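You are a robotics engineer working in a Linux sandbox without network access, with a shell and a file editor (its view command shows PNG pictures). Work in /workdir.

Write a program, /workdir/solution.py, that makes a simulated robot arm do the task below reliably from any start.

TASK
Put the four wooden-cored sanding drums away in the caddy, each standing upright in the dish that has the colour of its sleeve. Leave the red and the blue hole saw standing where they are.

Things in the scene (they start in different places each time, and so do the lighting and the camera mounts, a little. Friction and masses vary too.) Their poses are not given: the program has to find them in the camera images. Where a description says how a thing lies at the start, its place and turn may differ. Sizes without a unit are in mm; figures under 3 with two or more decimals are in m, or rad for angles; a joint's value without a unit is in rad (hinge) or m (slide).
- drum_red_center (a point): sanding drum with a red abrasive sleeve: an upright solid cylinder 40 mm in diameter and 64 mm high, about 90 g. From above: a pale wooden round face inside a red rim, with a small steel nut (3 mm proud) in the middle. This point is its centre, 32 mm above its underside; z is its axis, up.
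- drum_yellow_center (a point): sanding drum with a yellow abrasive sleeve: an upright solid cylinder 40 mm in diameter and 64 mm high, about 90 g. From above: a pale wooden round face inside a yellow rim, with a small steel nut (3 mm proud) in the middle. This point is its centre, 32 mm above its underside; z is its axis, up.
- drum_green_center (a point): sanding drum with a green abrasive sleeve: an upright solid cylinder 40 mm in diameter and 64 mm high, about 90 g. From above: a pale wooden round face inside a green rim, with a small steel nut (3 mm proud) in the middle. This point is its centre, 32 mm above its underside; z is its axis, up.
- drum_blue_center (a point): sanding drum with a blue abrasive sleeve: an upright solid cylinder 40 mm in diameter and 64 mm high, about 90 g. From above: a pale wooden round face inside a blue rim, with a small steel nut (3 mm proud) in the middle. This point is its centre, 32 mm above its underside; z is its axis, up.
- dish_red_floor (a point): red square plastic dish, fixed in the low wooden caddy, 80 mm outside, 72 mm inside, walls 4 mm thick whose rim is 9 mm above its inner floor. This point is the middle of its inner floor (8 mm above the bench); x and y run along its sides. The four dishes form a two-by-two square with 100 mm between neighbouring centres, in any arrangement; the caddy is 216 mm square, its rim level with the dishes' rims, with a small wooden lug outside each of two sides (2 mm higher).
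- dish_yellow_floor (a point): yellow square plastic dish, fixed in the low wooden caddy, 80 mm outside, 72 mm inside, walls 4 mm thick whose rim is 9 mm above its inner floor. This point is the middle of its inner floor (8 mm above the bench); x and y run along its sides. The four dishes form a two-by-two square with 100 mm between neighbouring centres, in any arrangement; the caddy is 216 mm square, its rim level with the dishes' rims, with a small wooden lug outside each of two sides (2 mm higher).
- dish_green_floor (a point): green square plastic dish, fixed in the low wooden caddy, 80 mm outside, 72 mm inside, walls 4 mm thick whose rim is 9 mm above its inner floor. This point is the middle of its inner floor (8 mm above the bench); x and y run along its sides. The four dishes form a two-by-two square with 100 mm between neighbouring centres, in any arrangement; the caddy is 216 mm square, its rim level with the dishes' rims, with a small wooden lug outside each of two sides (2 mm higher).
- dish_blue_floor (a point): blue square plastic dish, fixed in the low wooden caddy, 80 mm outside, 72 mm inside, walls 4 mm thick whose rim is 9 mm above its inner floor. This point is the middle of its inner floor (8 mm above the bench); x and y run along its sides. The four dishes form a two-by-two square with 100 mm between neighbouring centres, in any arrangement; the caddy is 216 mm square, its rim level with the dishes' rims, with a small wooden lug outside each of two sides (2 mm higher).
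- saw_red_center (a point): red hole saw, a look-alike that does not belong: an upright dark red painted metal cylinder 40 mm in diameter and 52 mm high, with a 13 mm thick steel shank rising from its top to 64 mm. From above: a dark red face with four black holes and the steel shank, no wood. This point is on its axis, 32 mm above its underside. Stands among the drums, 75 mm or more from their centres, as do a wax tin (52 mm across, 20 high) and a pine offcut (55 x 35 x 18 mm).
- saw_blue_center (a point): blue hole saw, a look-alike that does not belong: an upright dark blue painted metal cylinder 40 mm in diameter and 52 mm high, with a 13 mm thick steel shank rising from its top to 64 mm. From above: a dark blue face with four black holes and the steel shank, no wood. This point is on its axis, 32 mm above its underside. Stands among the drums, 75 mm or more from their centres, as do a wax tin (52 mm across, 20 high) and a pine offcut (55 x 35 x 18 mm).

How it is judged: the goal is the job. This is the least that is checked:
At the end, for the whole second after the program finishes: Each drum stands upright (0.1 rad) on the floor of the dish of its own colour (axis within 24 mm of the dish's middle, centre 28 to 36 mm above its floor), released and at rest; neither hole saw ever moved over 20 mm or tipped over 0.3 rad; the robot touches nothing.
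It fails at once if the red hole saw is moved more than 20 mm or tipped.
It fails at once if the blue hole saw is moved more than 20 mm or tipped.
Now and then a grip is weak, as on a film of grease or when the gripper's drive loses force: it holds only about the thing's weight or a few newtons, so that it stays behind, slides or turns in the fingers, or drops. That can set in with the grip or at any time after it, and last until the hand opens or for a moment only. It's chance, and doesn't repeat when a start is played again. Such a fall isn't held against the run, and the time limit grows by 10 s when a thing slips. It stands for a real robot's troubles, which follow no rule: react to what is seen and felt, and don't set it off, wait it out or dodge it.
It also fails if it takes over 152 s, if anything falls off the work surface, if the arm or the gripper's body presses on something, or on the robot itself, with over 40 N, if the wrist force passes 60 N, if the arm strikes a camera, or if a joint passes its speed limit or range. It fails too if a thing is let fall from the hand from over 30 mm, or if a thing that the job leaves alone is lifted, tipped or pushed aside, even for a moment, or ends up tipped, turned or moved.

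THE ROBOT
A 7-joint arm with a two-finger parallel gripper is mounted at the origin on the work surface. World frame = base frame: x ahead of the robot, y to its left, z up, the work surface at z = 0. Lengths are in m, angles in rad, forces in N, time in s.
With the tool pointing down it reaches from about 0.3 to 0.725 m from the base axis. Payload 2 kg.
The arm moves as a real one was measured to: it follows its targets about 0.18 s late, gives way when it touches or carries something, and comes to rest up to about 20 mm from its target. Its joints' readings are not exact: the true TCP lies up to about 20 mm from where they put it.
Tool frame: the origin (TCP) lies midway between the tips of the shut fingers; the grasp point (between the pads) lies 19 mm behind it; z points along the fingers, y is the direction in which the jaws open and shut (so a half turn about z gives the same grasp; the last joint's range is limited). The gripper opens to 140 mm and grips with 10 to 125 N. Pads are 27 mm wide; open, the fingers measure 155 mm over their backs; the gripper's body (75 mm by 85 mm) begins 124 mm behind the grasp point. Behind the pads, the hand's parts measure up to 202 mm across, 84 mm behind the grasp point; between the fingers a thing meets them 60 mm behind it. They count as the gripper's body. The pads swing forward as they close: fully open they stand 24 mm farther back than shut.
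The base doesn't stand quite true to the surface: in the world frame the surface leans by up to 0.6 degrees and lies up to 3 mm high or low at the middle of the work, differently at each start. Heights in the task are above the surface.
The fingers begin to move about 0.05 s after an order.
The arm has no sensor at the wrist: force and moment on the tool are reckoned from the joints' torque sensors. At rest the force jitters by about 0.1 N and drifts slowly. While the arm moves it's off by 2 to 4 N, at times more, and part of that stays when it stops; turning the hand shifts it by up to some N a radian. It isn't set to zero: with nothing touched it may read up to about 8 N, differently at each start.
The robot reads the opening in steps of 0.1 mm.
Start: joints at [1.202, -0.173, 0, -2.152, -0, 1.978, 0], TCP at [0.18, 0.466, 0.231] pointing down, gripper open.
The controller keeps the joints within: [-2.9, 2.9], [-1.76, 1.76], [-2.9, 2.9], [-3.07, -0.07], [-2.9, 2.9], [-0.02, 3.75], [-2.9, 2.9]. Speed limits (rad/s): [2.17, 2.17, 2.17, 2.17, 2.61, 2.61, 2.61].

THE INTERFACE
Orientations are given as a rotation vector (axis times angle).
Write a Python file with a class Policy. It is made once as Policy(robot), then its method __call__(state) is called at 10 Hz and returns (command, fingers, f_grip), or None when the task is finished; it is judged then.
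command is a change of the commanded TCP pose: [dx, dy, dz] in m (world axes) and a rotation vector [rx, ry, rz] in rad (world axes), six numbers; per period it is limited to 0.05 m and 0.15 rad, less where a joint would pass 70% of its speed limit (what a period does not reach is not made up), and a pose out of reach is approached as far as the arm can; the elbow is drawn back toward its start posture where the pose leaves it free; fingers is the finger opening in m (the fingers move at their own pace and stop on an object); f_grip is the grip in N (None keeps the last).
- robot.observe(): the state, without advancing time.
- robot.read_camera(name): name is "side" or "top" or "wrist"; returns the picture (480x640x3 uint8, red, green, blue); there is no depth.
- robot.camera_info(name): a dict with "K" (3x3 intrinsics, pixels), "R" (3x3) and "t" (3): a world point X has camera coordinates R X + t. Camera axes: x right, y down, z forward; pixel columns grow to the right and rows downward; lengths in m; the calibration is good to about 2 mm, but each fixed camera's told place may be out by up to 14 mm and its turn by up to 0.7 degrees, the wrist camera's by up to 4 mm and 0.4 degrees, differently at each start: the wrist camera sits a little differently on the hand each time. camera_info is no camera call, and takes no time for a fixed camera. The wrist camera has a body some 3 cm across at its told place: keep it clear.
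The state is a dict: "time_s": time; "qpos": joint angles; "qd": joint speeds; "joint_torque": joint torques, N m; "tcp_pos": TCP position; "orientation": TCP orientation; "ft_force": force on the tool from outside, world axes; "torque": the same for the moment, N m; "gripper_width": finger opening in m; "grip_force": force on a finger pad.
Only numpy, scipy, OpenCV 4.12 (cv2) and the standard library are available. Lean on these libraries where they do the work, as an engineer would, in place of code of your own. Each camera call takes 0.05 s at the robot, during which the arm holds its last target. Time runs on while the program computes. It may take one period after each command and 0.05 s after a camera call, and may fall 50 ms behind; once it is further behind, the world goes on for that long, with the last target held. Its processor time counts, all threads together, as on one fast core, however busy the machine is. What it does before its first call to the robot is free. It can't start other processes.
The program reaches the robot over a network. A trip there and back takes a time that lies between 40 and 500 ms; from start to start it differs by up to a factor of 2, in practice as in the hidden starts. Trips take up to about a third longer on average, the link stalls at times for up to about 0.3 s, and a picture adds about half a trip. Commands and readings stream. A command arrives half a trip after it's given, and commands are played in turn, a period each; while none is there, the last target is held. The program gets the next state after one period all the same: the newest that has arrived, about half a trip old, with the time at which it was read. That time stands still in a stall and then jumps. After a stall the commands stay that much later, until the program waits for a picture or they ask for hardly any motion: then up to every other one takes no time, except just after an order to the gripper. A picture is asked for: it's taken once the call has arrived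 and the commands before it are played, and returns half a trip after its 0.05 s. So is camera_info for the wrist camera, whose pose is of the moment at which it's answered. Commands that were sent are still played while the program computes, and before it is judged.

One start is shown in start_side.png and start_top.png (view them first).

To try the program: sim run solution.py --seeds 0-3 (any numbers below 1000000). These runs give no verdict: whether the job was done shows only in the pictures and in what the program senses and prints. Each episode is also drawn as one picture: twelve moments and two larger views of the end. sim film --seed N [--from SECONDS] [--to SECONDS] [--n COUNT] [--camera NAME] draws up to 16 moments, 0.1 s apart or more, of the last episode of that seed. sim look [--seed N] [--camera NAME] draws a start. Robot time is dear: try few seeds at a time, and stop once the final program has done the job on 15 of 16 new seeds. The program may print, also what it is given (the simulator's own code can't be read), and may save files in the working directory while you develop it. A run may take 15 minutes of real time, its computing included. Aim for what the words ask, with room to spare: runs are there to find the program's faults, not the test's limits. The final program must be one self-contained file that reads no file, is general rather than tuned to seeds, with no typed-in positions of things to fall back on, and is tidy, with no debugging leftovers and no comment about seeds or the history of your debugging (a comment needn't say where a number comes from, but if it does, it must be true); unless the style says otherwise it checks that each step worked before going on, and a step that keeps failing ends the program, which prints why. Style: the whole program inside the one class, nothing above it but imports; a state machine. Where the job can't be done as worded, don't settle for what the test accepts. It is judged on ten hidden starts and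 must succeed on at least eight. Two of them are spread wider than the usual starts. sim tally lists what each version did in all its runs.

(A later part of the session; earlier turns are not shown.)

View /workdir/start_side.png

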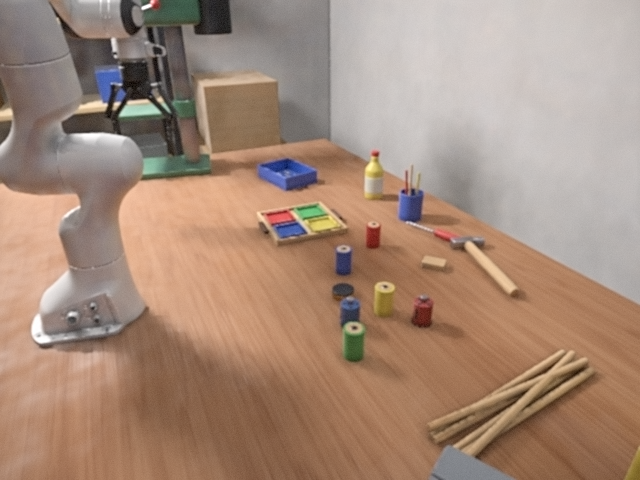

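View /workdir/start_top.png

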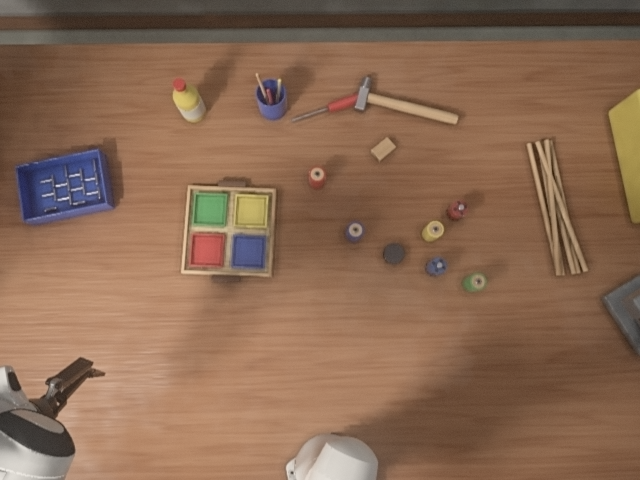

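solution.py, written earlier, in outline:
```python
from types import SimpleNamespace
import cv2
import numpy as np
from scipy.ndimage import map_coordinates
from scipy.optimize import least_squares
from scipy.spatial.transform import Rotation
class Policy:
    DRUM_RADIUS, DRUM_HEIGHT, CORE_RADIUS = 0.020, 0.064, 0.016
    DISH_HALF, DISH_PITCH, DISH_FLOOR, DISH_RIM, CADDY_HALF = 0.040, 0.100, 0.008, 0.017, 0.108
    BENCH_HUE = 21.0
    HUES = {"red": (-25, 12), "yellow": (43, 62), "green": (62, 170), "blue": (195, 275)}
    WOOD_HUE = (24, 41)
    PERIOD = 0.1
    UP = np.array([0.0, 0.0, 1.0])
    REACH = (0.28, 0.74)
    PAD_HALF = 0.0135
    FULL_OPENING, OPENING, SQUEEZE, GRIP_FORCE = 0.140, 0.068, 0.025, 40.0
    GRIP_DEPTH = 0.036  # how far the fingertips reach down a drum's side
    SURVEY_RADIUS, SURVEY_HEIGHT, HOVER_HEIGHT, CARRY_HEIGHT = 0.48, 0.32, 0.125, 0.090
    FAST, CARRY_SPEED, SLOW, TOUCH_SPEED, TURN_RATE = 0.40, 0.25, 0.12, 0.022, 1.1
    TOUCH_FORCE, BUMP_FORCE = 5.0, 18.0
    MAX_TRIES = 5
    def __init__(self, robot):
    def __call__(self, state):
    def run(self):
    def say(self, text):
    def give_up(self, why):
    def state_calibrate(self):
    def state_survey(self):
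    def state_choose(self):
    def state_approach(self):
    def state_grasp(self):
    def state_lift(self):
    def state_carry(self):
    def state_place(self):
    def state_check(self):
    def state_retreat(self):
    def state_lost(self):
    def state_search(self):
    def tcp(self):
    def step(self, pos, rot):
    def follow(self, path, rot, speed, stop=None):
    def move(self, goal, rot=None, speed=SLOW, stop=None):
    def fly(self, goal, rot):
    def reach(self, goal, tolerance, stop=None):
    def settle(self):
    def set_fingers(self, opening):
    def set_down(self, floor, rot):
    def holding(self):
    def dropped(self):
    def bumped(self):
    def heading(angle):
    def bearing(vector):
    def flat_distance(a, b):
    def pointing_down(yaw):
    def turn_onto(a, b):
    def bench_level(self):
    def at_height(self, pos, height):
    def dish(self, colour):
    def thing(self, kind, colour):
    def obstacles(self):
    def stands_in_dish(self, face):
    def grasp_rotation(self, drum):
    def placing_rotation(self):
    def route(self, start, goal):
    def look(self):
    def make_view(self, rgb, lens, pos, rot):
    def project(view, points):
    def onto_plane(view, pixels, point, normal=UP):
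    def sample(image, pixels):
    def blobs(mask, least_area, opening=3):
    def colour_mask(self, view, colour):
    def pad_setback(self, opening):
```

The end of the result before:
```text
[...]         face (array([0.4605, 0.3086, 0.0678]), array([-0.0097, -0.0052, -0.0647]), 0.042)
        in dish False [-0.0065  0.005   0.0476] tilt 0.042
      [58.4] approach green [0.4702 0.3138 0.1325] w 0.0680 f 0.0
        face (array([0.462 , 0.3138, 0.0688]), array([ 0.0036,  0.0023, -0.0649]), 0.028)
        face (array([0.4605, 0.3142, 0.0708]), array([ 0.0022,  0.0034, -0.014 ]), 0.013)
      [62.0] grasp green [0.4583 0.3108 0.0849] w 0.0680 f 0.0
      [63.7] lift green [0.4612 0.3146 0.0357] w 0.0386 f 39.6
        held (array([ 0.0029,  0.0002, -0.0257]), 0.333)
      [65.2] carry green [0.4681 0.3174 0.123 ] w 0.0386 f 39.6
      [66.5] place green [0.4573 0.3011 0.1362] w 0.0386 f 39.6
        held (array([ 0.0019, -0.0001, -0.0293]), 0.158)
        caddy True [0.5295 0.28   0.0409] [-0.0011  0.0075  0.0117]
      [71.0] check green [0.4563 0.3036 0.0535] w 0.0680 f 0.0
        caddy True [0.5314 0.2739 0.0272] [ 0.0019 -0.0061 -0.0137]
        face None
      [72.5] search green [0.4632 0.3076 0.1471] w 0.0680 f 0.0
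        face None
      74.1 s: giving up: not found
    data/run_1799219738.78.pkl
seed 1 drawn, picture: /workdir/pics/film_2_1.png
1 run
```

```bash
cd /workdir; cat > lib.py <<'E'
import pickle,glob,cv2,numpy as np,importlib,sys
import solution
np.set_printoptions(precision=4,suppress=True,linewidth=200)
def load(k=-1):
    f=sorted(glob.glob('data/run*'))[k] if isinstance(k,int) else glob.glob(f'data/run*{k}*')[0]
    return pickle.load(open(f,'rb'))
def revive(shot):
    import copy
    p=solution.Policy(None); p.__dict__.update(copy.deepcopy(shot['attrs']))
    class R:
        read_camera=lambda s,n: shot['rgb']
        observe=lambda s: shot['attrs']['state']
    p.robot=R(); return p,p.look()
def sheet(ims,cols=4,fn='m.png',scale=.75):
    ims=[cv2.resize(i,None,fx=scale,fy=scale,interpolation=cv2.INTER_AREA) for i in ims]
    ims+= [ims[0]*0]*(-len(ims)%cols)
    cv2.imwrite(fn,np.vstack([np.hstack(ims[k:k+cols]) for k in range(0,len(ims),cols)]))
def draw(shot,i=0):
    p,v=revive(shot); im=shot['rgb'][...,::-1].copy()
    cs=cv2.findContours(v.clear.astype(np.uint8),cv2.RETR_LIST,cv2.CHAIN_APPROX_NONE)[0]; cv2.drawContours(im,cs,-1,(255,255,0),1)
    for t in p.standing_things(v):
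        cv2.polylines(im,[np.int32(p.ring(v,t.pos,getattr(t,'axis',p.UP),[.016])[:,0]*16)],True,(255,0,255) if t.kind=='drum' else (0,0,0),1,cv2.LINE_AA,4)
    cv2.putText(im,f"{i} {shot['name']} {p.state['time_s']:.1f}",(5,25),0,.8,(255,255,255),2); return im
if __name__=='__main__':
    k=sys.argv[1]; log,sh=load(int(k) if len(k)<4 else k)
    idx=eval(sys.argv[2]) if len(sys.argv)>2 else range(len(sh))
    sheet([draw(sh[i],i) for i in idx],cols=4 if len(idx)>6 else 3,scale=.75 if len(idx)>6 else 1)
E
python3 lib.py -1 "[1,2,3,4,5,8,9,10,11,14,15,16,19,20,21,22]"
```

View /workdir/m.png

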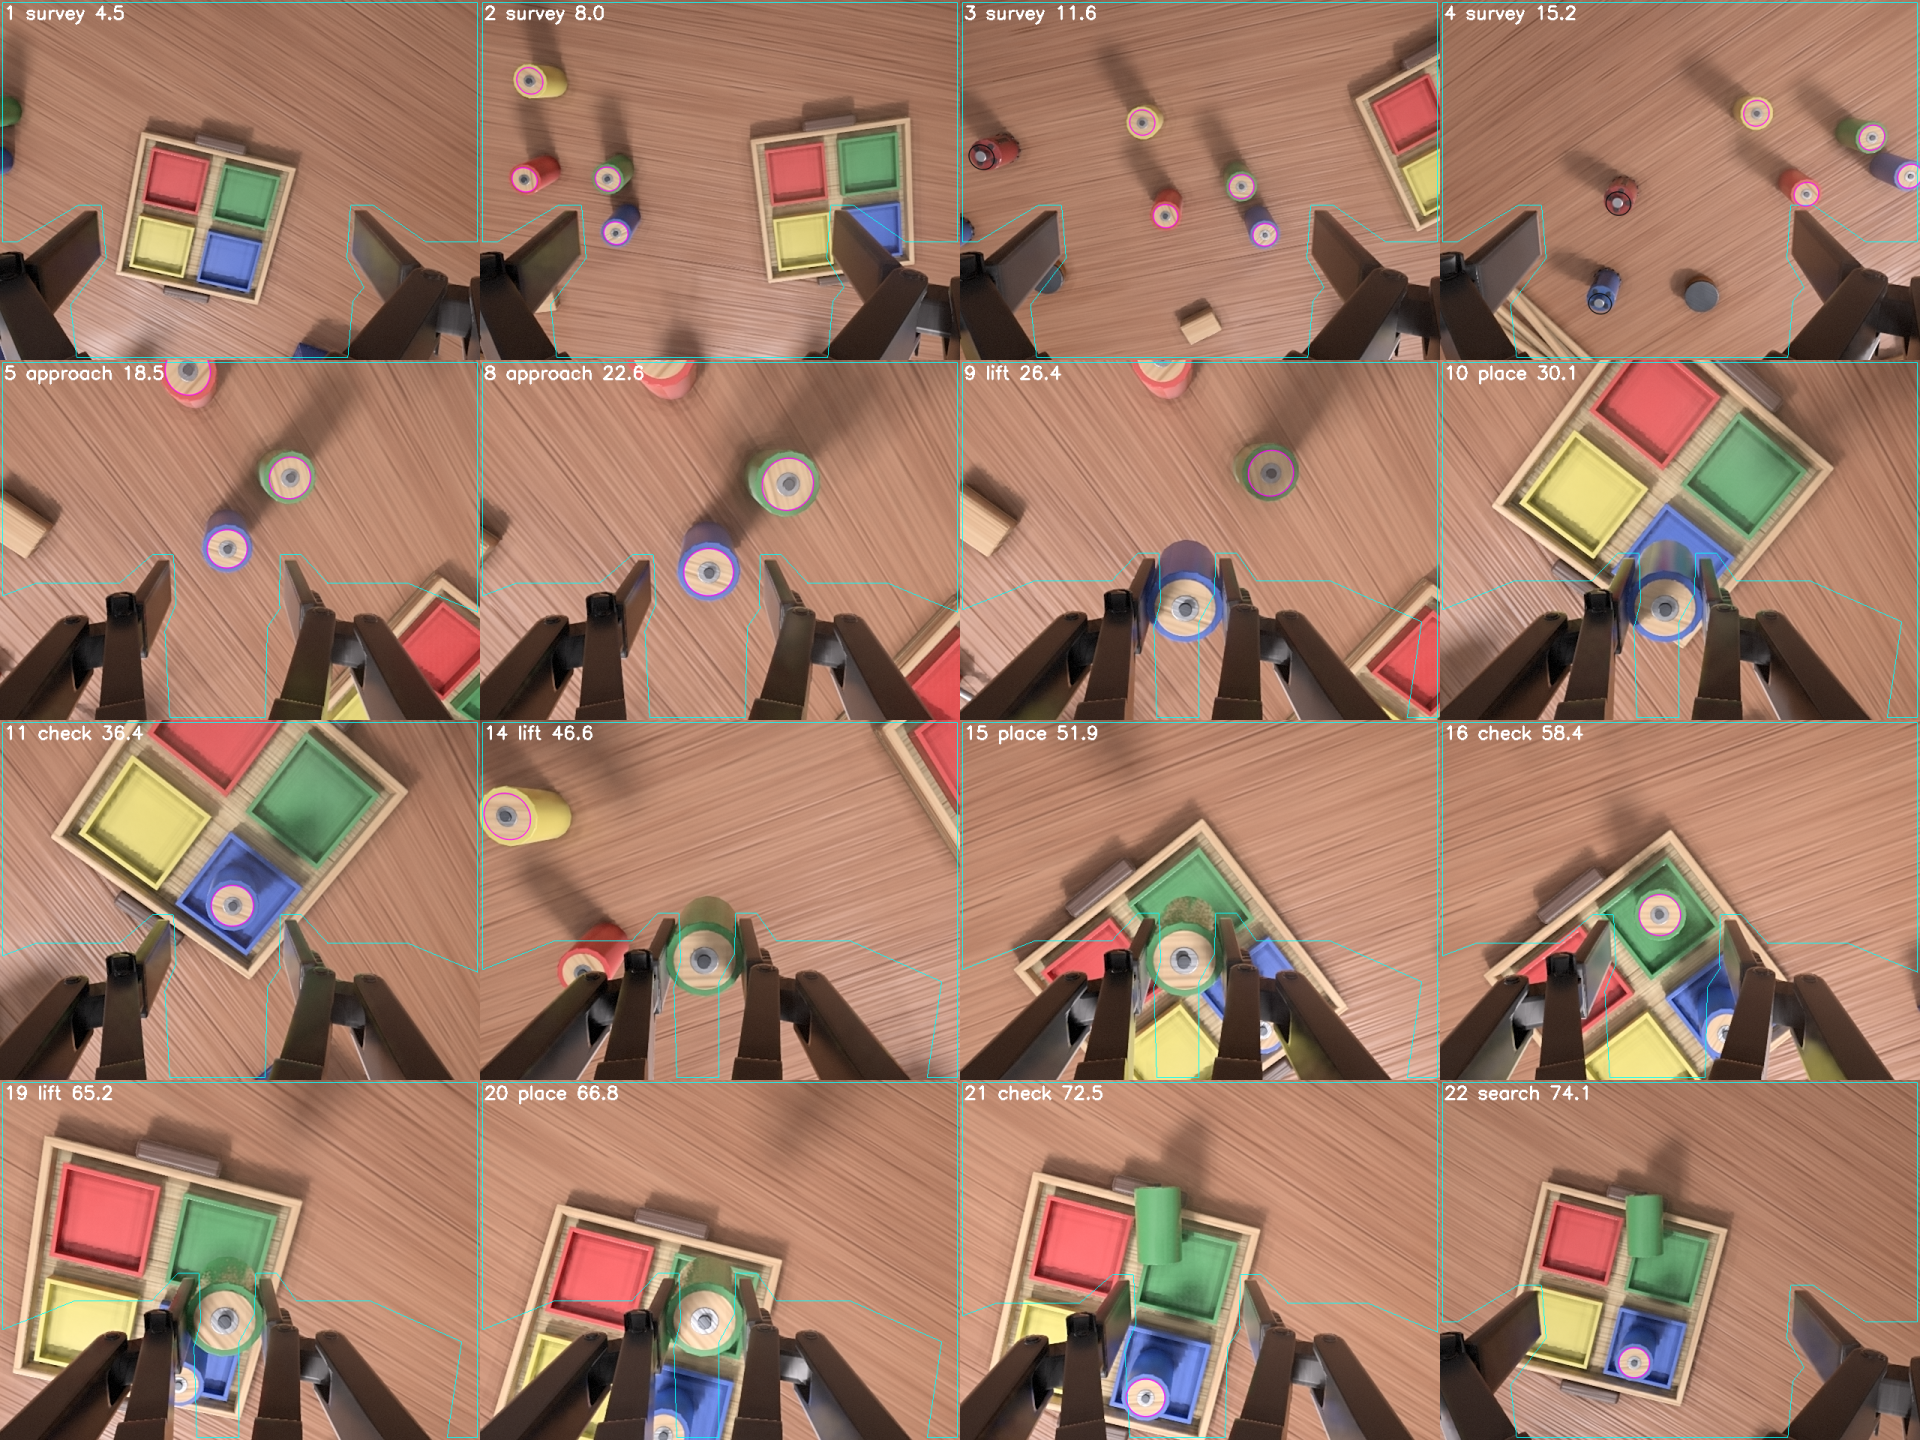

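```bash
cd /workdir; cat > an4.py <<'E'
from lib import *
log,sh=load()
for n,st,tp,f in log:
    t=st['time_s']
    if 4.4<t<8.2 or 22<t<26.5 or 30<t<36: print(n,'%.2f'%t,tp,st['tcp_pos']-tp,st['qd'].round(2),st['ft_force'].round(1),'%.4f %.1f'%(st['gripper_width'],st['grip_force']))
T=[]
for i in (9,10,14,15,19,20):
    p,v=revive(sh[i]); h=p.find_held(v); pos,rot=p.tcp()
    im=cv2.resize(sh[i]['rgb'][220:400,220:380,::-1],None,fx=4,fy=4,interpolation=cv2.INTER_CUBIC)
    px=p.ring(v,pos+rot.apply(h.top),rot.apply(h.axis),[.016])[:,0]
    cv2.polylines(im,[np.int32((px-[220,220])*4+1.5)],True,(255,0,255)); T.append(im)
sheet(T,3,scale=1)
E
python3 an4.py
```

View /workdir/m.png

```text
survey 4.63 [0.4133 0.2378 0.32  ] [-0.0038  0.0146 -0.0042] [-0.02  0.    0.02 -0.    0.    0.   -0.  ] [-3.7 -1.2 -2. ] 0.1400 0.0
survey 4.74 [0.4206 0.2191 0.32  ] [-0.0111  0.0334 -0.0042] [-0.  0.  0. -0.  0. -0.  0.] [-3.7 -1.2 -2. ] 0.1400 0.0
survey 4.82 [0.4295 0.1963 0.32  ] [-0.0199  0.056  -0.0042] [-0.02 -0.    0.    0.    0.    0.    0.  ] [-3.9 -0.9 -1.9] 0.1400 0.0
survey 4.94 [0.4392 0.1715 0.32  ] [-0.0281  0.0782 -0.0043] [-0.1  -0.    0.    0.    0.   -0.01 -0.  ] [-4.  -0.8 -1.6] 0.1400 0.0
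survey 5.04 [0.4489 0.1467 0.32  ] [-0.0341  0.0958 -0.0044] [-0.24 -0.   -0.    0.    0.   -0.02 -0.  ] [-4.  -0.5 -1. ] 0.1400 0.0
survey 5.14 [0.4578 0.1239 0.32  ] [-0.0362  0.1051 -0.0046] [-0.3   0.   -0.09  0.    0.   -0.02 -0.  ] [-3.2 -0.3 -0.1] 0.1400 0.0
survey 5.22 [0.4651 0.1052 0.32  ] [-0.0367  0.1098 -0.0049] [-0.33 -0.   -0.16  0.    0.   -0.01 -0.  ] [-3.2 -0.4 -0.3] 0.1400 0.0
survey 5.33 [0.4701 0.0925 0.32  ] [-0.0304  0.0977 -0.0054] [-0.35 -0.   -0.21  0.   -0.   -0.   -0.  ] [-3.5 -1.1 -0.3] 0.1400 0.0
survey 5.44 [0.4719 0.0878 0.32  ] [-0.0207  0.0731 -0.0061] [-0.36  0.   -0.21  0.   -0.   -0.   -0.  ] [-3.8 -3.4 -0. ] 0.1400 0.0
survey 5.54 [0.4719 0.0878 0.32  ] [-0.0128  0.0489 -0.0066] [-0.33  0.   -0.18  0.    0.   -0.   -0.  ] [-2.9 -3.  -1. ] 0.1400 0.0
survey 5.63 [0.4719 0.0878 0.32  ] [-0.0072  0.0296 -0.0066] [-0.29 -0.   -0.13  0.01 -0.   -0.   -0.  ] [-4.6 -3.6 -0.8] 0.1400 0.0
survey 5.74 [0.4719 0.0878 0.32  ] [-0.0026  0.0127 -0.006 ] [-0.22 -0.   -0.04  0.02  0.   -0.   -0.  ] [-4.5 -3.9 -0.3] 0.1400 0.0
survey 5.83 [0.4719 0.0878 0.32  ] [-0.0004  0.0047 -0.0053] [-0.12  0.    0.    0.01  0.    0.   -0.  ] [-4.3 -4.  -0.6] 0.1400 0.0
survey 5.94 [0.4719 0.0878 0.32  ] [ 0.0004  0.0017 -0.005 ] [-0.01  0.    0.    0.    0.    0.    0.  ] [-5.  -3.  -0.6] 0.1400 0.0
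survey 6.04 [0.4719 0.0878 0.32  ] [ 0.0004  0.0019 -0.0049] [-0.02 -0.    0.04  0.    0.   -0.    0.  ] [-5.  -2.8 -0.7] 0.1400 0.0
survey 6.14 [0.4719 0.0878 0.32  ] [ 0.0002  0.0026 -0.0047] [-0.05  0.    0.07  0.    0.   -0.   -0.  ] [-5.1 -2.7 -0.8] 0.1400 0.0
survey 6.24 [0.4719 0.0878 0.32  ] [ 0.0002  0.0027 -0.0045] [-0.07  0.    0.07  0.    0.    0.   -0.  ] [-5.2 -2.8 -0.7] 0.1400 0.0
survey 6.32 [0.4719 0.0878 0.32  ] [ 0.0003  0.0025 -0.0044] [-0.08  0.    0.07 -0.   -0.   -0.   -0.  ] [-5.4 -2.7 -0.9] 0.1400 0.0
survey 6.42 [0.4719 0.0878 0.32  ] [ 0.0004  0.002  -0.0042] [-0.08 -0.    0.07  0.   -0.    0.   -0.  ] [-5.5 -2.7 -0.8] 0.1400 0.0
survey 6.54 [0.4719 0.0878 0.32  ] [ 0.0005  0.0012 -0.0039] [-0.07 -0.    0.06  0.   -0.    0.    0.  ] [-5.2 -2.6 -0.9] 0.1400 0.0
survey 6.64 [0.4719 0.0878 0.32  ] [ 0.0006  0.0008 -0.0038] [-0.07  0.    0.06  0.   -0.    0.   -0.  ] [-5.  -2.4 -0.8] 0.1400 0.0
survey 6.73 [0.4719 0.0878 0.32  ] [ 0.0007  0.0004 -0.0036] [-0.07  0.    0.06 -0.    0.   -0.   -0.  ] [-5.1 -2.4 -0.8] 0.1400 0.0
survey 6.83 [0.4719 0.0878 0.32  ] [ 0.0008  0.0001 -0.0035] [-0.06  0.    0.06 -0.    0.   -0.   -0.  ] [-5.  -2.2 -0.8] 0.1400 0.0
survey 6.94 [0.4719 0.0878 0.32  ] [ 0.0008 -0.0003 -0.0035] [-0.06  0.    0.06  0.    0.   -0.    0.  ] [-4.8 -2.1 -0.7] 0.1400 0.0
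survey 7.04 [0.4719 0.0878 0.32  ] [ 0.0009 -0.0007 -0.0035] [-0.06  0.    0.05 -0.   -0.   -0.   -0.  ] [-4.6 -2.2 -0.7] 0.1400 0.0
survey 7.14 [0.4719 0.0878 0.32  ] [ 0.001  -0.001  -0.0035] [-0.06  0.    0.05 -0.   -0.    0.   -0.  ] [-4.8 -2.3 -0.6] 0.1400 0.0
survey 7.24 [0.4719 0.0878 0.32  ] [ 0.001  -0.0014 -0.0035] [-0.05  0.    0.05  0.    0.    0.   -0.  ] [-4.8 -2.3 -0.7] 0.1400 0.0
survey 7.33 [0.4719 0.0878 0.32  ] [ 0.0011 -0.0017 -0.0035] [-0.05  0.    0.05  0.   -0.   -0.    0.  ] [-4.9 -2.3 -0.6] 0.1400 0.0
survey 7.43 [0.4719 0.0878 0.32  ] [ 0.0011 -0.002  -0.0035] [-0.05  0.    0.05 -0.    0.    0.    0.  ] [-5.  -2.4 -0.5] 0.1400 0.0
survey 7.54 [0.4719 0.0878 0.32  ] [ 0.0012 -0.0023 -0.0034] [-0.05  0.    0.04  0.    0.    0.   -0.  ] [-5.2 -2.3 -0.5] 0.1400 0.0
survey 7.63 [0.4719 0.0878 0.32  ] [ 0.0012 -0.0025 -0.0034] [-0.05  0.    0.04  0.    0.   -0.   -0.  ] [-5.  -2.2 -0.5] 0.1400 0.0
survey 7.73 [0.4719 0.0827 0.32  ] [ 0.0013  0.0022 -0.0034] [-0.05  0.    0.04  0.    0.   -0.    0.  ] [-4.9 -2.3 -0.4] 0.1400 0.0
approach 22.10 [ 0.6004 -0.024   0.0805] [ 0.0019  0.0017 -0.0057] [ 0.01 -0.04 -0.01 -0.04 -0.   -0.    0.  ] [-0.2 -4.1 -1.4] 0.0680 0.0
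approach 22.20 [ 0.6004 -0.024   0.0805] [ 0.001   0.0018 -0.0049] [ 0.01 -0.03 -0.01 -0.03 -0.   -0.    0.  ] [-0.2 -4.3 -1.5] 0.0680 0.0
grasp 22.29 [ 0.6004 -0.024   0.0778] [ 0.0006  0.0018 -0.0017] [ 0.01 -0.02 -0.01 -0.01 -0.   -0.   -0.  ] [-0.1 -4.2 -1.3] 0.0680 0.0
grasp 22.67 [ 0.6005 -0.0239  0.0706] [0.     0.0014 0.0055] [ 0. -0. -0. -0. -0. -0. -0.] [-0.1 -4.  -1.3] 0.0680 0.0
grasp 22.77 [ 0.6006 -0.0239  0.0608] [-0.0001  0.0014  0.0153] [ 0.  0. -0. -0.  0. -0.  0.] [-0.  -3.9 -1.3] 0.0680 0.0
grasp 22.88 [ 0.6008 -0.0239  0.0502] [-0.0003  0.0013  0.0257] [ 0.    0.   -0.01 -0.02  0.    0.02  0.  ] [ 0.  -3.8 -0.9] 0.0680 0.0
grasp 22.98 [ 0.6009 -0.0238  0.0404] [-0.0006  0.0013  0.0343] [ 0.01 -0.   -0.01 -0.06  0.    0.08  0.  ] [-0.1 -3.8 -0.5] 0.0680 0.0
grasp 23.07 [ 0.601  -0.0238  0.0333] [-0.0017  0.0012  0.0385] [ 0.01  0.   -0.01 -0.11 -0.    0.13  0.  ] [-0.7 -3.   0.3] 0.0680 0.0
grasp 23.18 [ 0.6011 -0.0238  0.0305] [-0.0031  0.0013  0.0361] [ 0.01  0.06 -0.01 -0.12 -0.    0.19 -0.  ] [-0.6 -3.1  0.5] 0.0680 0.0
grasp 23.27 [ 0.6011 -0.0238  0.0305] [-0.0041  0.0015  0.0277] [ 0.01  0.12 -0.01 -0.09 -0.    0.22 -0.  ] [-0.3 -3.   0.4] 0.0680 0.0
grasp 23.38 [ 0.6011 -0.0238  0.0305] [-0.0047  0.0017  0.0175] [ 0.01  0.16 -0.01 -0.06  0.    0.21  0.  ] [-0.5 -3.5 -0.2] 0.0680 0.0
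grasp 23.48 [ 0.6011 -0.0238  0.0305] [-0.0052  0.0018  0.0078] [ 0.01  0.15 -0.01 -0.02  0.    0.15 -0.  ] [-0.2 -2.6 -0.5] 0.0680 0.0
grasp 23.57 [ 0.6011 -0.0238  0.0305] [-0.0053  0.0018  0.0015] [ 0.01  0.09 -0.01  0.    0.    0.08 -0.  ] [-0.3 -2.3 -1.1] 0.0680 0.0
grasp 23.68 [ 0.6011 -0.0238  0.0305] [-0.0054  0.0017 -0.0016] [ 0.01  0.02 -0.01  0.    0.    0.02 -0.  ] [-0.1 -2.4 -0.9] 0.0680 0.0
grasp 23.76 [ 0.6038 -0.0239  0.0292] [-0.008   0.0017 -0.0005] [ 0.01  0.   -0.   -0.   -0.    0.02  0.  ] [ 0.1 -2.4 -0.2] 0.0680 0.0
grasp 23.87 [ 0.6066 -0.024   0.0279] [-0.0105  0.0018  0.0009] [ 0.01 -0.   -0.01  0.    0.   -0.    0.  ] [ 0.  -2.5 -0.6] 0.0680 0.0
grasp 23.98 [ 0.6066 -0.024   0.0279] [-0.0105  0.0018  0.0009] [ 0.01  0.   -0.01  0.    0.    0.   -0.  ] [ 0.1 -2.5 -0.5] 0.0680 0.0
grasp 24.07 [ 0.6066 -0.024   0.0279] [-0.0104  0.0018  0.0009] [ 0.01  0.   -0.01  0.   -0.    0.    0.  ] [ 0.1 -2.5 -0.6] 0.0680 0.0
grasp 24.15 [ 0.6066 -0.024   0.0279] [-0.0103  0.0017  0.001 ] [ 0.01 -0.   -0.01  0.    0.    0.01 -0.  ] [-0.1 -2.5 -0.6] 0.0680 0.0
grasp 24.27 [ 0.6066 -0.024   0.0279] [-0.0099  0.0016  0.001 ] [ 0.01  0.01 -0.01  0.01 -0.    0.    0.  ] [-0.2 -2.4 -0.4] 0.0680 0.0
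grasp 24.38 [ 0.6066 -0.024   0.0279] [-0.0096  0.0016  0.0009] [ 0.01  0.01 -0.01  0.01  0.    0.    0.  ] [-0.3 -2.3 -0.5] 0.0680 0.0
grasp 24.47 [ 0.6066 -0.024   0.0279] [-0.0095  0.0015  0.0008] [ 0.01  0.   -0.01  0.    0.   -0.   -0.  ] [-0.4 -2.4 -0.7] 0.0680 0.0
grasp 24.57 [ 0.6066 -0.024   0.0279] [-0.0094  0.0015  0.0007] [ 0.    0.   -0.01  0.   -0.    0.    0.  ] [-0.3 -2.4 -0.6] 0.0680 0.0
grasp 24.68 [ 0.6066 -0.024   0.0279] [-0.0094  0.0015  0.0006] [ 0.  0. -0.  0. -0. -0. -0.] [-0.2 -2.3 -0.7] 0.0680 0.0
grasp 24.77 [ 0.6066 -0.024   0.0279] [-0.0094  0.0014  0.0007] [ 0. -0. -0.  0.  0. -0. -0.] [-0.2 -2.3 -0.7] 0.0498 0.0
grasp 24.87 [ 0.6066 -0.024   0.0279] [-0.0076  0.0013  0.002 ] [ 0.    0.01 -0.    0.03  0.01 -0.    0.  ] [ 0.4 -3.2 -0.9] 0.0386 39.7
lift 24.98 [ 0.6066 -0.024   0.0329] [-0.0077  0.0013 -0.0036] [ 0.    0.02 -0.01  0.    0.    0.    0.  ] [-0.3 -2.8 -1.8] 0.0386 39.7
lift 25.07 [ 0.6066 -0.024   0.0457] [-0.0077  0.0013 -0.0167] [ 0. -0. -0. -0. -0. -0. -0.] [ 0.1 -2.8  0. ] 0.0386 39.8
lift 25.17 [ 0.6066 -0.024   0.0633] [-0.0077  0.0013 -0.0343] [ 0. -0. -0. -0. -0.  0. -0.] [-0.  -2.7  0.1] 0.0386 39.8
lift 25.26 [ 0.6066 -0.024   0.0825] [-0.0076  0.0013 -0.0534] [ 0.  0. -0.  0.  0.  0. -0.] [-0.2 -2.7 -0.6] 0.0386 39.8
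lift 25.38 [ 0.6066 -0.024   0.1001] [-0.0068  0.0013 -0.0704] [ 0.    0.   -0.    0.04  0.   -0.   -0.  ] [-0.7 -2.7 -2.6] 0.0386 39.8
lift 25.47 [ 0.6066 -0.024   0.1129] [-0.0033  0.0011 -0.0802] [ 0.   -0.04 -0.    0.09 -0.   -0.04 -0.  ] [-0.4 -2.6 -3.2] 0.0386 39.8
lift 25.57 [ 0.6066 -0.024   0.1179] [ 0.0006  0.0007 -0.075 ] [ 0.   -0.16 -0.    0.15 -0.   -0.29  0.  ] [-0.  -2.5 -3.8] 0.0386 39.8
lift 25.68 [ 0.6066 -0.024   0.1179] [ 0.0028  0.0003 -0.0584] [ 0.   -0.26 -0.    0.16  0.   -0.41 -0.  ] [ 0.4 -2.4 -3.3] 0.0386 39.8
lift 25.77 [ 0.6066 -0.024   0.1179] [ 0.0041 -0.0001 -0.0382] [ 0.   -0.29 -0.    0.14  0.   -0.4  -0.  ] [ 0.4 -2.3 -1.8] 0.0386 39.8
lift 25.88 [ 0.6066 -0.024   0.1179] [ 0.0047 -0.0003 -0.0195] [ 0.   -0.24 -0.    0.09 -0.   -0.28 -0.  ] [-0.1 -2.1 -1.3] 0.0386 39.8
lift 25.98 [ 0.6066 -0.024   0.1179] [ 0.0045 -0.0003 -0.0072] [ 0.   -0.14 -0.    0.01  0.   -0.12 -0.  ] [ 0.4 -2.6 -1. ] 0.0386 39.7
lift 26.07 [ 0.6066 -0.024   0.1179] [ 0.0039 -0.0002 -0.0028] [ 0.   -0.02 -0.    0.    0.   -0.03 -0.  ] [ 0.1 -3.4 -1.6] 0.0386 39.7
carry 26.17 [ 0.608  -0.0229  0.118 ] [ 0.002  -0.0012 -0.0029] [ 0.    0.   -0.01 -0.    0.   -0.02 -0.  ] [-0.2 -3.2 -2.7] 0.0386 39.8
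place 30.23 [0.5581 0.3164 0.1313] [-0.0025  0.0004  0.0043] [ 0.01 -0.   -0.01 -0.   -0.   -0.    0.  ] [-0.6 -2.2 -1.5] 0.0386 39.7
place 30.33 [0.5587 0.318  0.1221] [-0.0031 -0.0011  0.0135] [ 0.  0. -0. -0. -0.  0. -0.] [-0.7 -2.2 -1.5] 0.0386 39.7
place 30.43 [0.5595 0.3198 0.1112] [-0.0038 -0.003   0.0243] [ 0.01  0.   -0.01  0.    0.   -0.    0.  ] [-0.5 -2.1 -1.4] 0.0386 39.7
place 30.52 [0.5602 0.3217 0.0997] [-0.0046 -0.0053  0.0351] [ 0.01  0.02 -0.02  0.   -0.    0.    0.  ] [-0.3 -1.8 -1.1] 0.0386 39.7
place 30.63 [0.561  0.3235 0.0888] [-0.0057 -0.0078  0.0432] [ 0.01  0.05 -0.02 -0.04  0.    0.08  0.  ] [-0.4 -2.1 -0.8] 0.0386 39.7
place 30.73 [0.5616 0.325  0.0796] [-0.005  -0.0087  0.0461] [ 0.    0.05 -0.01 -0.16  0.    0.31  0.  ] [-0.1 -1.5 -0.6] 0.0386 39.7
place 30.82 [0.562  0.326  0.0733] [-0.0035 -0.0087  0.0431] [-0.    0.06 -0.01 -0.24 -0.    0.42  0.  ] [ 0.6 -2.2 -0.4] 0.0386 39.7
place 30.91 [0.5622 0.3264 0.0709] [-0.0024 -0.0083  0.0353] [ 0.    0.06 -0.02 -0.26  0.02  0.42 -0.  ] [ 0.4 -2.6 -1.2] 0.0386 39.7
place 31.03 [0.5622 0.3264 0.0709] [-0.0017 -0.0066  0.0201] [-0.    0.06 -0.01 -0.24  0.05  0.41  0.  ] [-0.2 -3.3 -1.6] 0.0386 39.7
place 31.13 [0.5622 0.3264 0.0709] [-0.0017 -0.0053  0.0096] [ 0.    0.05 -0.01 -0.2   0.05  0.33 -0.  ] [-0.6 -2.7 -1.8] 0.0386 39.7
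place 31.23 [0.5622 0.3264 0.0709] [-0.0019 -0.0047  0.0023] [ 0.    0.03 -0.01 -0.14  0.03  0.22 -0.  ] [-0.7 -2.7 -1.7] 0.0386 39.7
place 31.32 [0.5622 0.3264 0.0709] [-0.0023 -0.0046 -0.0019] [-0.    0.01 -0.01 -0.07  0.02  0.1   0.  ] [-1.  -3.4 -2. ] 0.0386 39.7
place 31.43 [0.5622 0.3264 0.0709] [-0.0024 -0.0047 -0.0033] [ 0.    0.   -0.01  0.    0.01  0.01  0.  ] [-0.8 -3.5 -1.3] 0.0386 39.7
place 31.52 [0.5622 0.3296 0.0703] [-0.002  -0.0077 -0.0026] [ 0.01 -0.   -0.01  0.    0.01  0.01 -0.  ] [-0.8 -3.6 -1.4] 0.0386 39.7
place 31.63 [0.5622 0.3328 0.0697] [-0.0019 -0.0108 -0.002 ] [ 0.01 -0.   -0.02  0.    0.01  0.   -0.  ] [-1.  -3.5 -1.1] 0.0386 39.7
place 31.73 [0.5622 0.3328 0.0697] [-0.0019 -0.0107 -0.002 ] [ 0.02 -0.   -0.02  0.    0.01  0.   -0.  ] [-1.2 -3.5 -1.3] 0.0386 39.7
place 31.83 [0.5622 0.3328 0.0697] [-0.002  -0.0104 -0.002 ] [ 0.02  0.   -0.01 -0.    0.01  0.    0.  ] [-1.  -3.7 -1.3] 0.0386 39.7
place 31.93 [0.5622 0.3328 0.0697] [-0.0026 -0.0093 -0.002 ] [ 0.04 -0.   -0.01 -0.    0.01  0.   -0.  ] [-0.8 -3.6 -1.5] 0.0386 39.7
place 32.02 [0.5622 0.3328 0.0697] [-0.0036 -0.0074 -0.002 ] [ 0.04  0.   -0.01 -0.    0.01  0.    0.  ] [-0.7 -3.4 -1.6] 0.0386 39.7
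place 32.13 [0.5622 0.3328 0.0697] [-0.0045 -0.0057 -0.002 ] [ 0.03 -0.   -0.02 -0.    0.01  0.    0.  ] [-0.9 -3.5 -1.8] 0.0386 39.7
place 32.23 [0.5622 0.3328 0.0675] [-0.0048 -0.0052  0.0002] [ 0.02  0.   -0.02 -0.    0.01 -0.   -0.  ] [-0.9 -3.6 -1.7] 0.0386 39.7
place 32.33 [0.5622 0.3328 0.0653] [-0.0047 -0.0054  0.0024] [ 0.01 -0.   -0.02  0.    0.01  0.    0.  ] [-0.9 -3.5 -1.7] 0.0386 39.7
place 32.43 [0.5622 0.3328 0.0631] [-0.0045 -0.0058  0.0045] [ 0.01 -0.   -0.01  0.    0.01  0.   -0.  ] [-1.1 -3.2 -1.5] 0.0386 39.7
place 32.52 [0.5622 0.3328 0.0609] [-0.0043 -0.006   0.0067] [ 0.01  0.   -0.01 -0.    0.01  0.   -0.  ] [-1.3 -3.2 -1.5] 0.0386 39.7
place 32.62 [0.5622 0.3328 0.0587] [-0.0041 -0.006   0.0087] [ 0.01  0.01 -0.01 -0.    0.01  0.02 -0.  ] [-1.4 -3.3 -1.3] 0.0386 39.7
place 32.71 [0.5622 0.3328 0.0565] [-0.0039 -0.0058  0.0101] [ 0.01  0.02 -0.01 -0.    0.01  0.03 -0.  ] [-1.5 -3.3 -0.9] 0.0386 39.7
place 32.82 [0.5622 0.3328 0.0543] [-0.0036 -0.0055  0.0104] [ 0.01  0.04 -0.01  0.    0.    0.04  0.  ] [-1.5 -2.9 -1.2] 0.0386 39.7
place 32.92 [0.5622 0.3328 0.0521] [-0.0034 -0.0052  0.01  ] [ 0.01  0.04 -0.01 -0.    0.    0.04 -0.  ] [-1.3 -3.1 -1. ] 0.0386 39.7
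place 33.03 [0.5622 0.3328 0.0499] [-0.0031 -0.005   0.0095] [ 0.01  0.04 -0.01 -0.    0.    0.04 -0.  ] [-1.5 -3.4 -0.8] 0.0386 39.7
place 33.12 [0.5622 0.3328 0.0477] [-0.0029 -0.0049  0.0095] [ 0.01  0.04 -0.01 -0.    0.    0.04 -0.  ] [-1.7 -3.3 -1.1] 0.0386 39.7
place 33.23 [0.5622 0.3328 0.0455] [-0.0027 -0.0048  0.0093] [ 0.01  0.04 -0.01 -0.    0.    0.04  0.  ] [-1.7 -3.2 -0.7] 0.0386 39.7
place 33.33 [0.5622 0.3328 0.0433] [-0.0026 -0.0047  0.0094] [ 0.01  0.03 -0.01 -0.01  0.    0.04  0.  ] [-1.5 -3.3 -0.6] 0.0386 39.7
place 33.43 [0.5622 0.3328 0.0411] [-0.0025 -0.0046  0.0094] [ 0.01  0.03 -0.01 -0.01  0.    0.04  0.  ] [-1.6 -3.2 -0.8] 0.0386 39.7
place 33.53 [0.5622 0.3328 0.0389] [-0.0026 -0.0046  0.0095] [ 0.01  0.03 -0.01 -0.01  0.    0.04  0.  ] [-2.  -3.1 -0.9] 0.0386 39.7
place 33.61 [0.5622 0.3328 0.0367] [-0.0026 -0.0046  0.01  ] [ 0.01  0.03 -0.01 -0.01  0.    0.04  0.  ] [-2.1 -3.1 -0.9] 0.0386 39.7
place 33.73 [0.5622 0.3328 0.0345] [-0.0026 -0.0045  0.0095] [ 0.01  0.03 -0.01 -0.01  0.    0.04  0.  ] [-1.6 -3.2 -1. ] 0.0386 39.7
place 33.83 [0.5622 0.3328 0.0375] [-0.0026 -0.0045  0.0045] [ 0.01  0.03 -0.01 -0.01  0.    0.04 -0.  ] [-1.6 -3.  -1.1] 0.0386 39.7
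place 33.93 [0.5622 0.3328 0.0375] [-0.0026 -0.0045  0.0021] [ 0.01  0.03 -0.01 -0.01  0.    0.04 -0.  ] [-1.6 -3.1 -1.1] 0.0386 39.7
place 34.03 [0.5622 0.3328 0.0375] [-0.0026 -0.0045  0.0004] [ 0.   -0.01 -0.    0.    0.01  0.02 -0.  ] [-1.7 -3.7  1.5] 0.0386 39.8
place 34.13 [0.5622 0.3328 0.0375] [-0.0021 -0.0042  0.0005] [ 0.   -0.   -0.01  0.    0.   -0.    0.  ] [-1.6 -3.7  1.1] 0.0386 39.9
place 34.23 [0.5622 0.3328 0.0375] [-0.0021 -0.0041  0.0005] [ 0.    0.   -0.01  0.    0.   -0.    0.  ] [-1.5 -3.6  0.7] 0.0386 39.9
place 34.33 [0.5622 0.3328 0.0375] [-0.0021 -0.0042  0.0005] [ 0.  0. -0.  0.  0. -0. -0.] [-1.6 -3.6  0.9] 0.0386 39.9
place 34.43 [0.5622 0.3328 0.0375] [-0.0021 -0.0041  0.0005] [ 0.   -0.   -0.01 -0.    0.    0.   -0.  ] [-1.6 -3.7  1.2] 0.0386 39.9
place 34.53 [0.5622 0.3328 0.0375] [-0.0021 -0.0041  0.0005] [ 0.    0.   -0.01  0.    0.    0.    0.  ] [-1.6 -3.7  1.3] 0.0386 39.9
place 34.63 [0.5622 0.3328 0.0375] [-0.0021 -0.0041  0.0005] [ 0.  0. -0.  0.  0.  0. -0.] [-1.7 -3.6  1.5] 0.0386 39.9
place 34.73 [0.5622 0.3328 0.0375] [-0.0021 -0.0042  0.0004] [ 0.01 -0.   -0.01 -0.    0.    0.   -0.  ] [-1.4 -3.5 -0.6] 0.0547 0.0
place 34.83 [0.5622 0.3328 0.0375] [-0.0021 -0.0042  0.0004] [ 0.   -0.   -0.01 -0.    0.   -0.    0.  ] [-1.2 -3.5 -0.7] 0.0679 0.0
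check 34.92 [0.5622 0.3328 0.0427] [-0.0021 -0.0042 -0.0048] [ 0.    0.   -0.01 -0.    0.    0.    0.  ] [-1.2 -3.4 -0.6] 0.0680 0.0
check 35.03 [0.5622 0.3328 0.0563] [-0.0022 -0.0042 -0.0184] [ 0. -0. -0. -0.  0. -0. -0.] [-1.3 -3.5 -0.6] 0.0680 0.0
check 35.13 [0.5622 0.3328 0.0748] [-0.0022 -0.0042 -0.0368] [ 0.  0. -0. -0.  0.  0.  0.] [-1.3 -3.4 -0.6] 0.0680 0.0
check 35.22 [0.5622 0.3328 0.0949] [-0.0022 -0.0042 -0.057 ] [ 0. -0. -0. -0.  0. -0. -0.] [-1.3 -3.4 -0.6] 0.0680 0.0
check 35.33 [0.5622 0.3328 0.1134] [-0.002  -0.004  -0.0752] [ 0.   -0.01 -0.    0.01  0.   -0.   -0.  ] [-1.5 -3.7 -1.4] 0.0680 0.0
check 35.43 [0.5622 0.3328 0.1269] [ 0.0003 -0.0028 -0.0848] [ 0.   -0.08 -0.    0.04 -0.   -0.    0.  ] [-1.9 -3.7 -2.5] 0.0680 0.0
check 35.53 [0.5622 0.3328 0.1322] [ 0.0036 -0.0012 -0.0789] [ 0.   -0.18 -0.    0.12 -0.   -0.26  0.  ] [-1.4 -3.3 -2.8] 0.0680 0.0
check 35.63 [0.5622 0.3328 0.1322] [ 0.0052 -0.0006 -0.0606] [ 0.   -0.26  0.    0.17  0.01 -0.4  -0.  ] [-0.5 -3.2 -2.3] 0.0680 0.0
check 35.73 [0.5622 0.3328 0.1322] [ 0.0061 -0.0002 -0.0388] [ 0.   -0.27 -0.    0.16  0.01 -0.4  -0.  ] [-1.2 -2.7 -0.7] 0.0680 0.0
check 35.83 [0.5622 0.3328 0.1322] [ 0.0063 -0.     -0.0202] [ 0.   -0.23 -0.    0.12  0.01 -0.31 -0.  ] [-0.9 -1.8  0.1] 0.0680 0.0
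check 35.93 [0.5622 0.3328 0.1322] [ 0.0059  0.0001 -0.0056] [ 0.   -0.13 -0.    0.04  0.01 -0.14 -0.  ] [-0.9 -2.8  1. ] 0.0680 0.0
```

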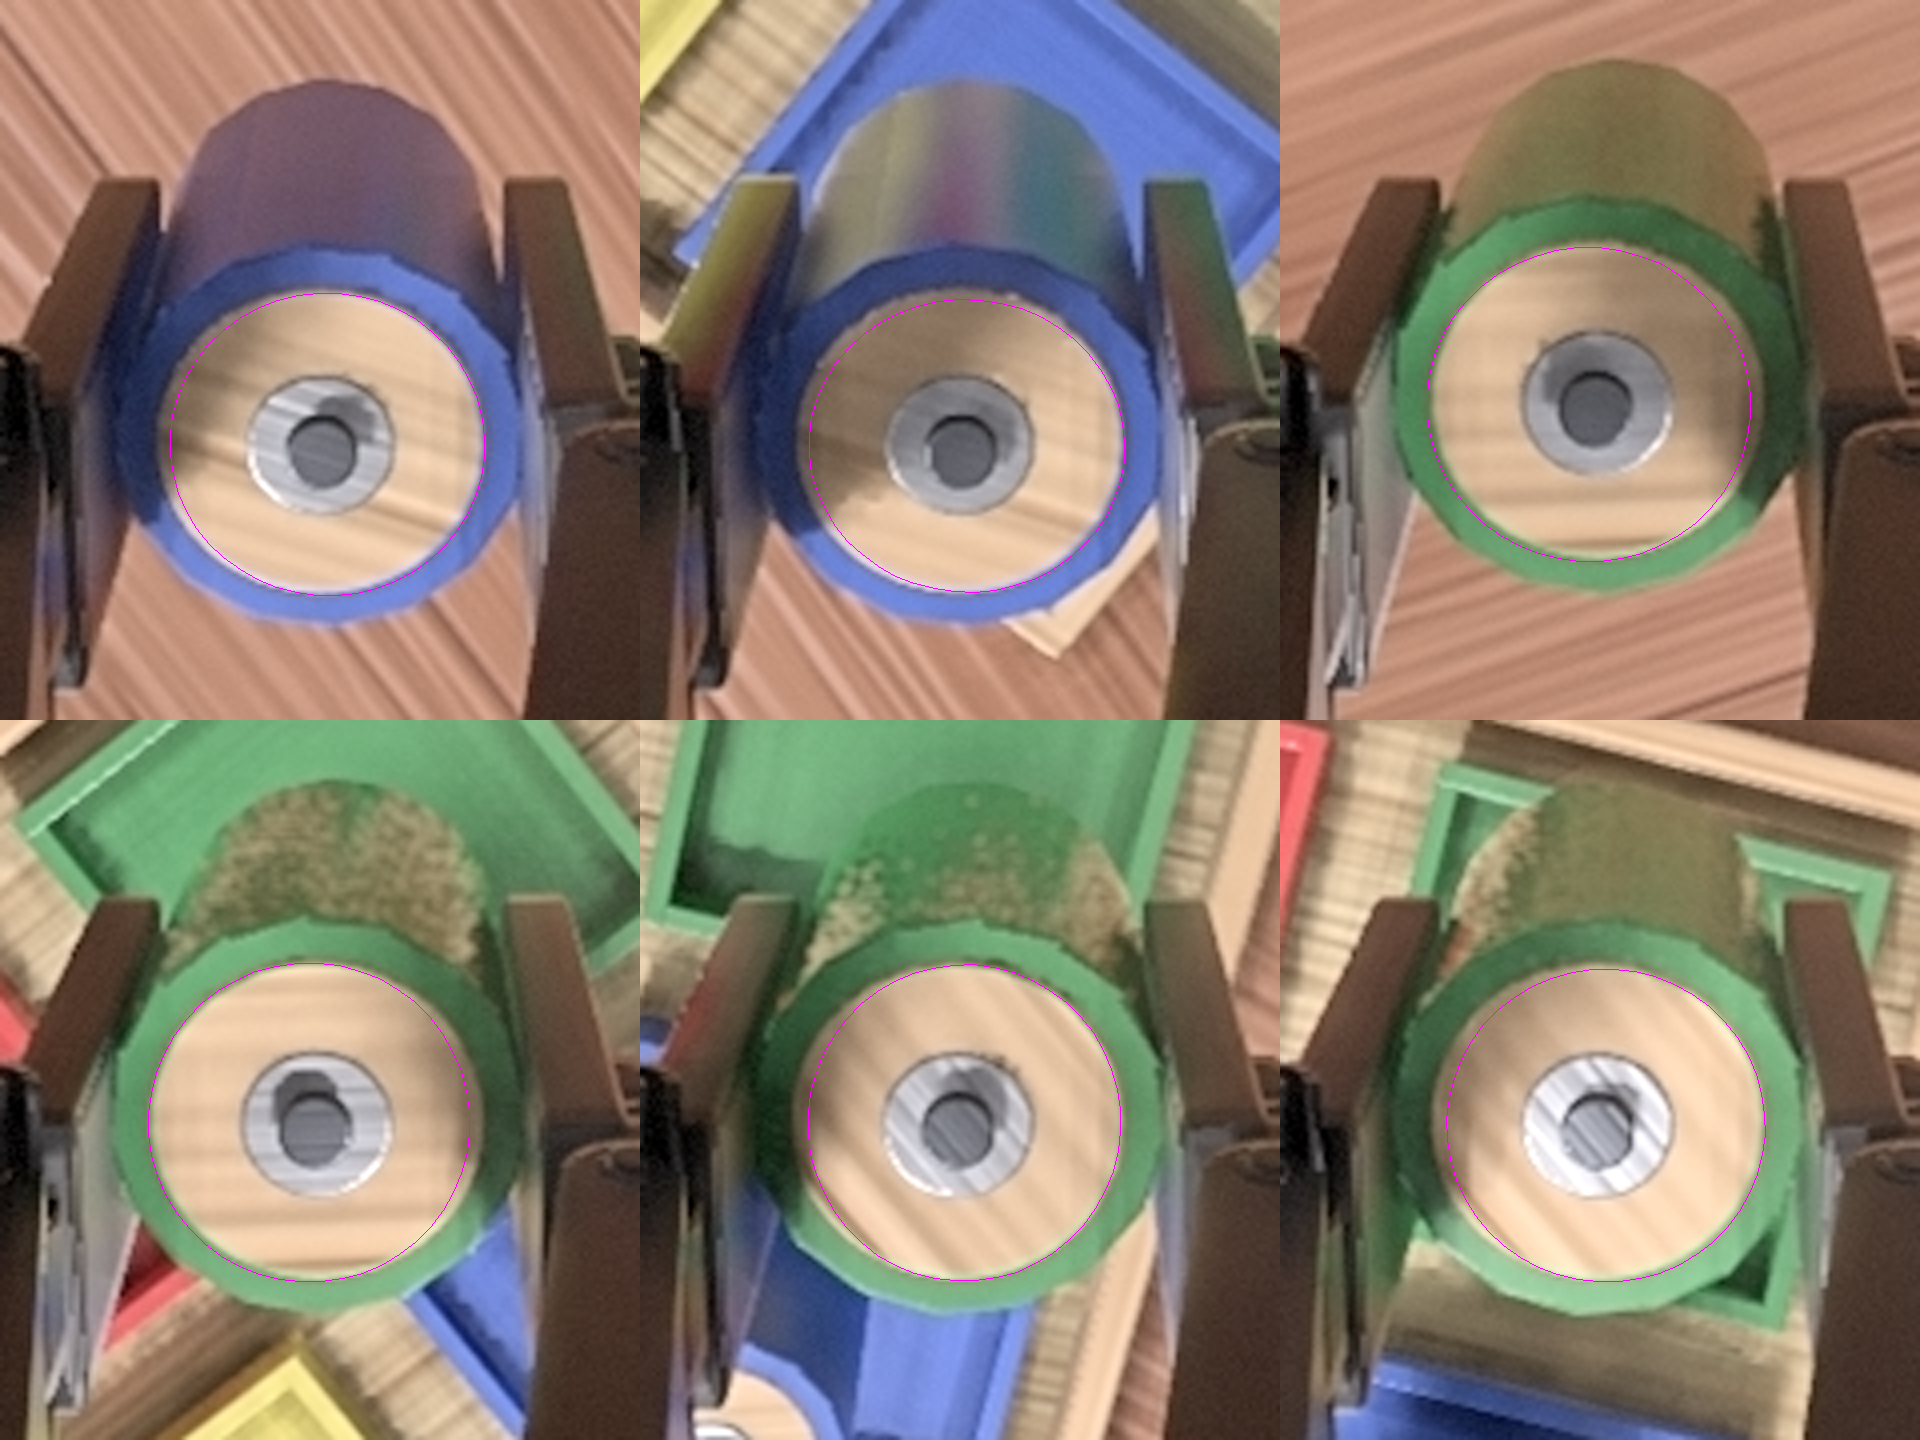

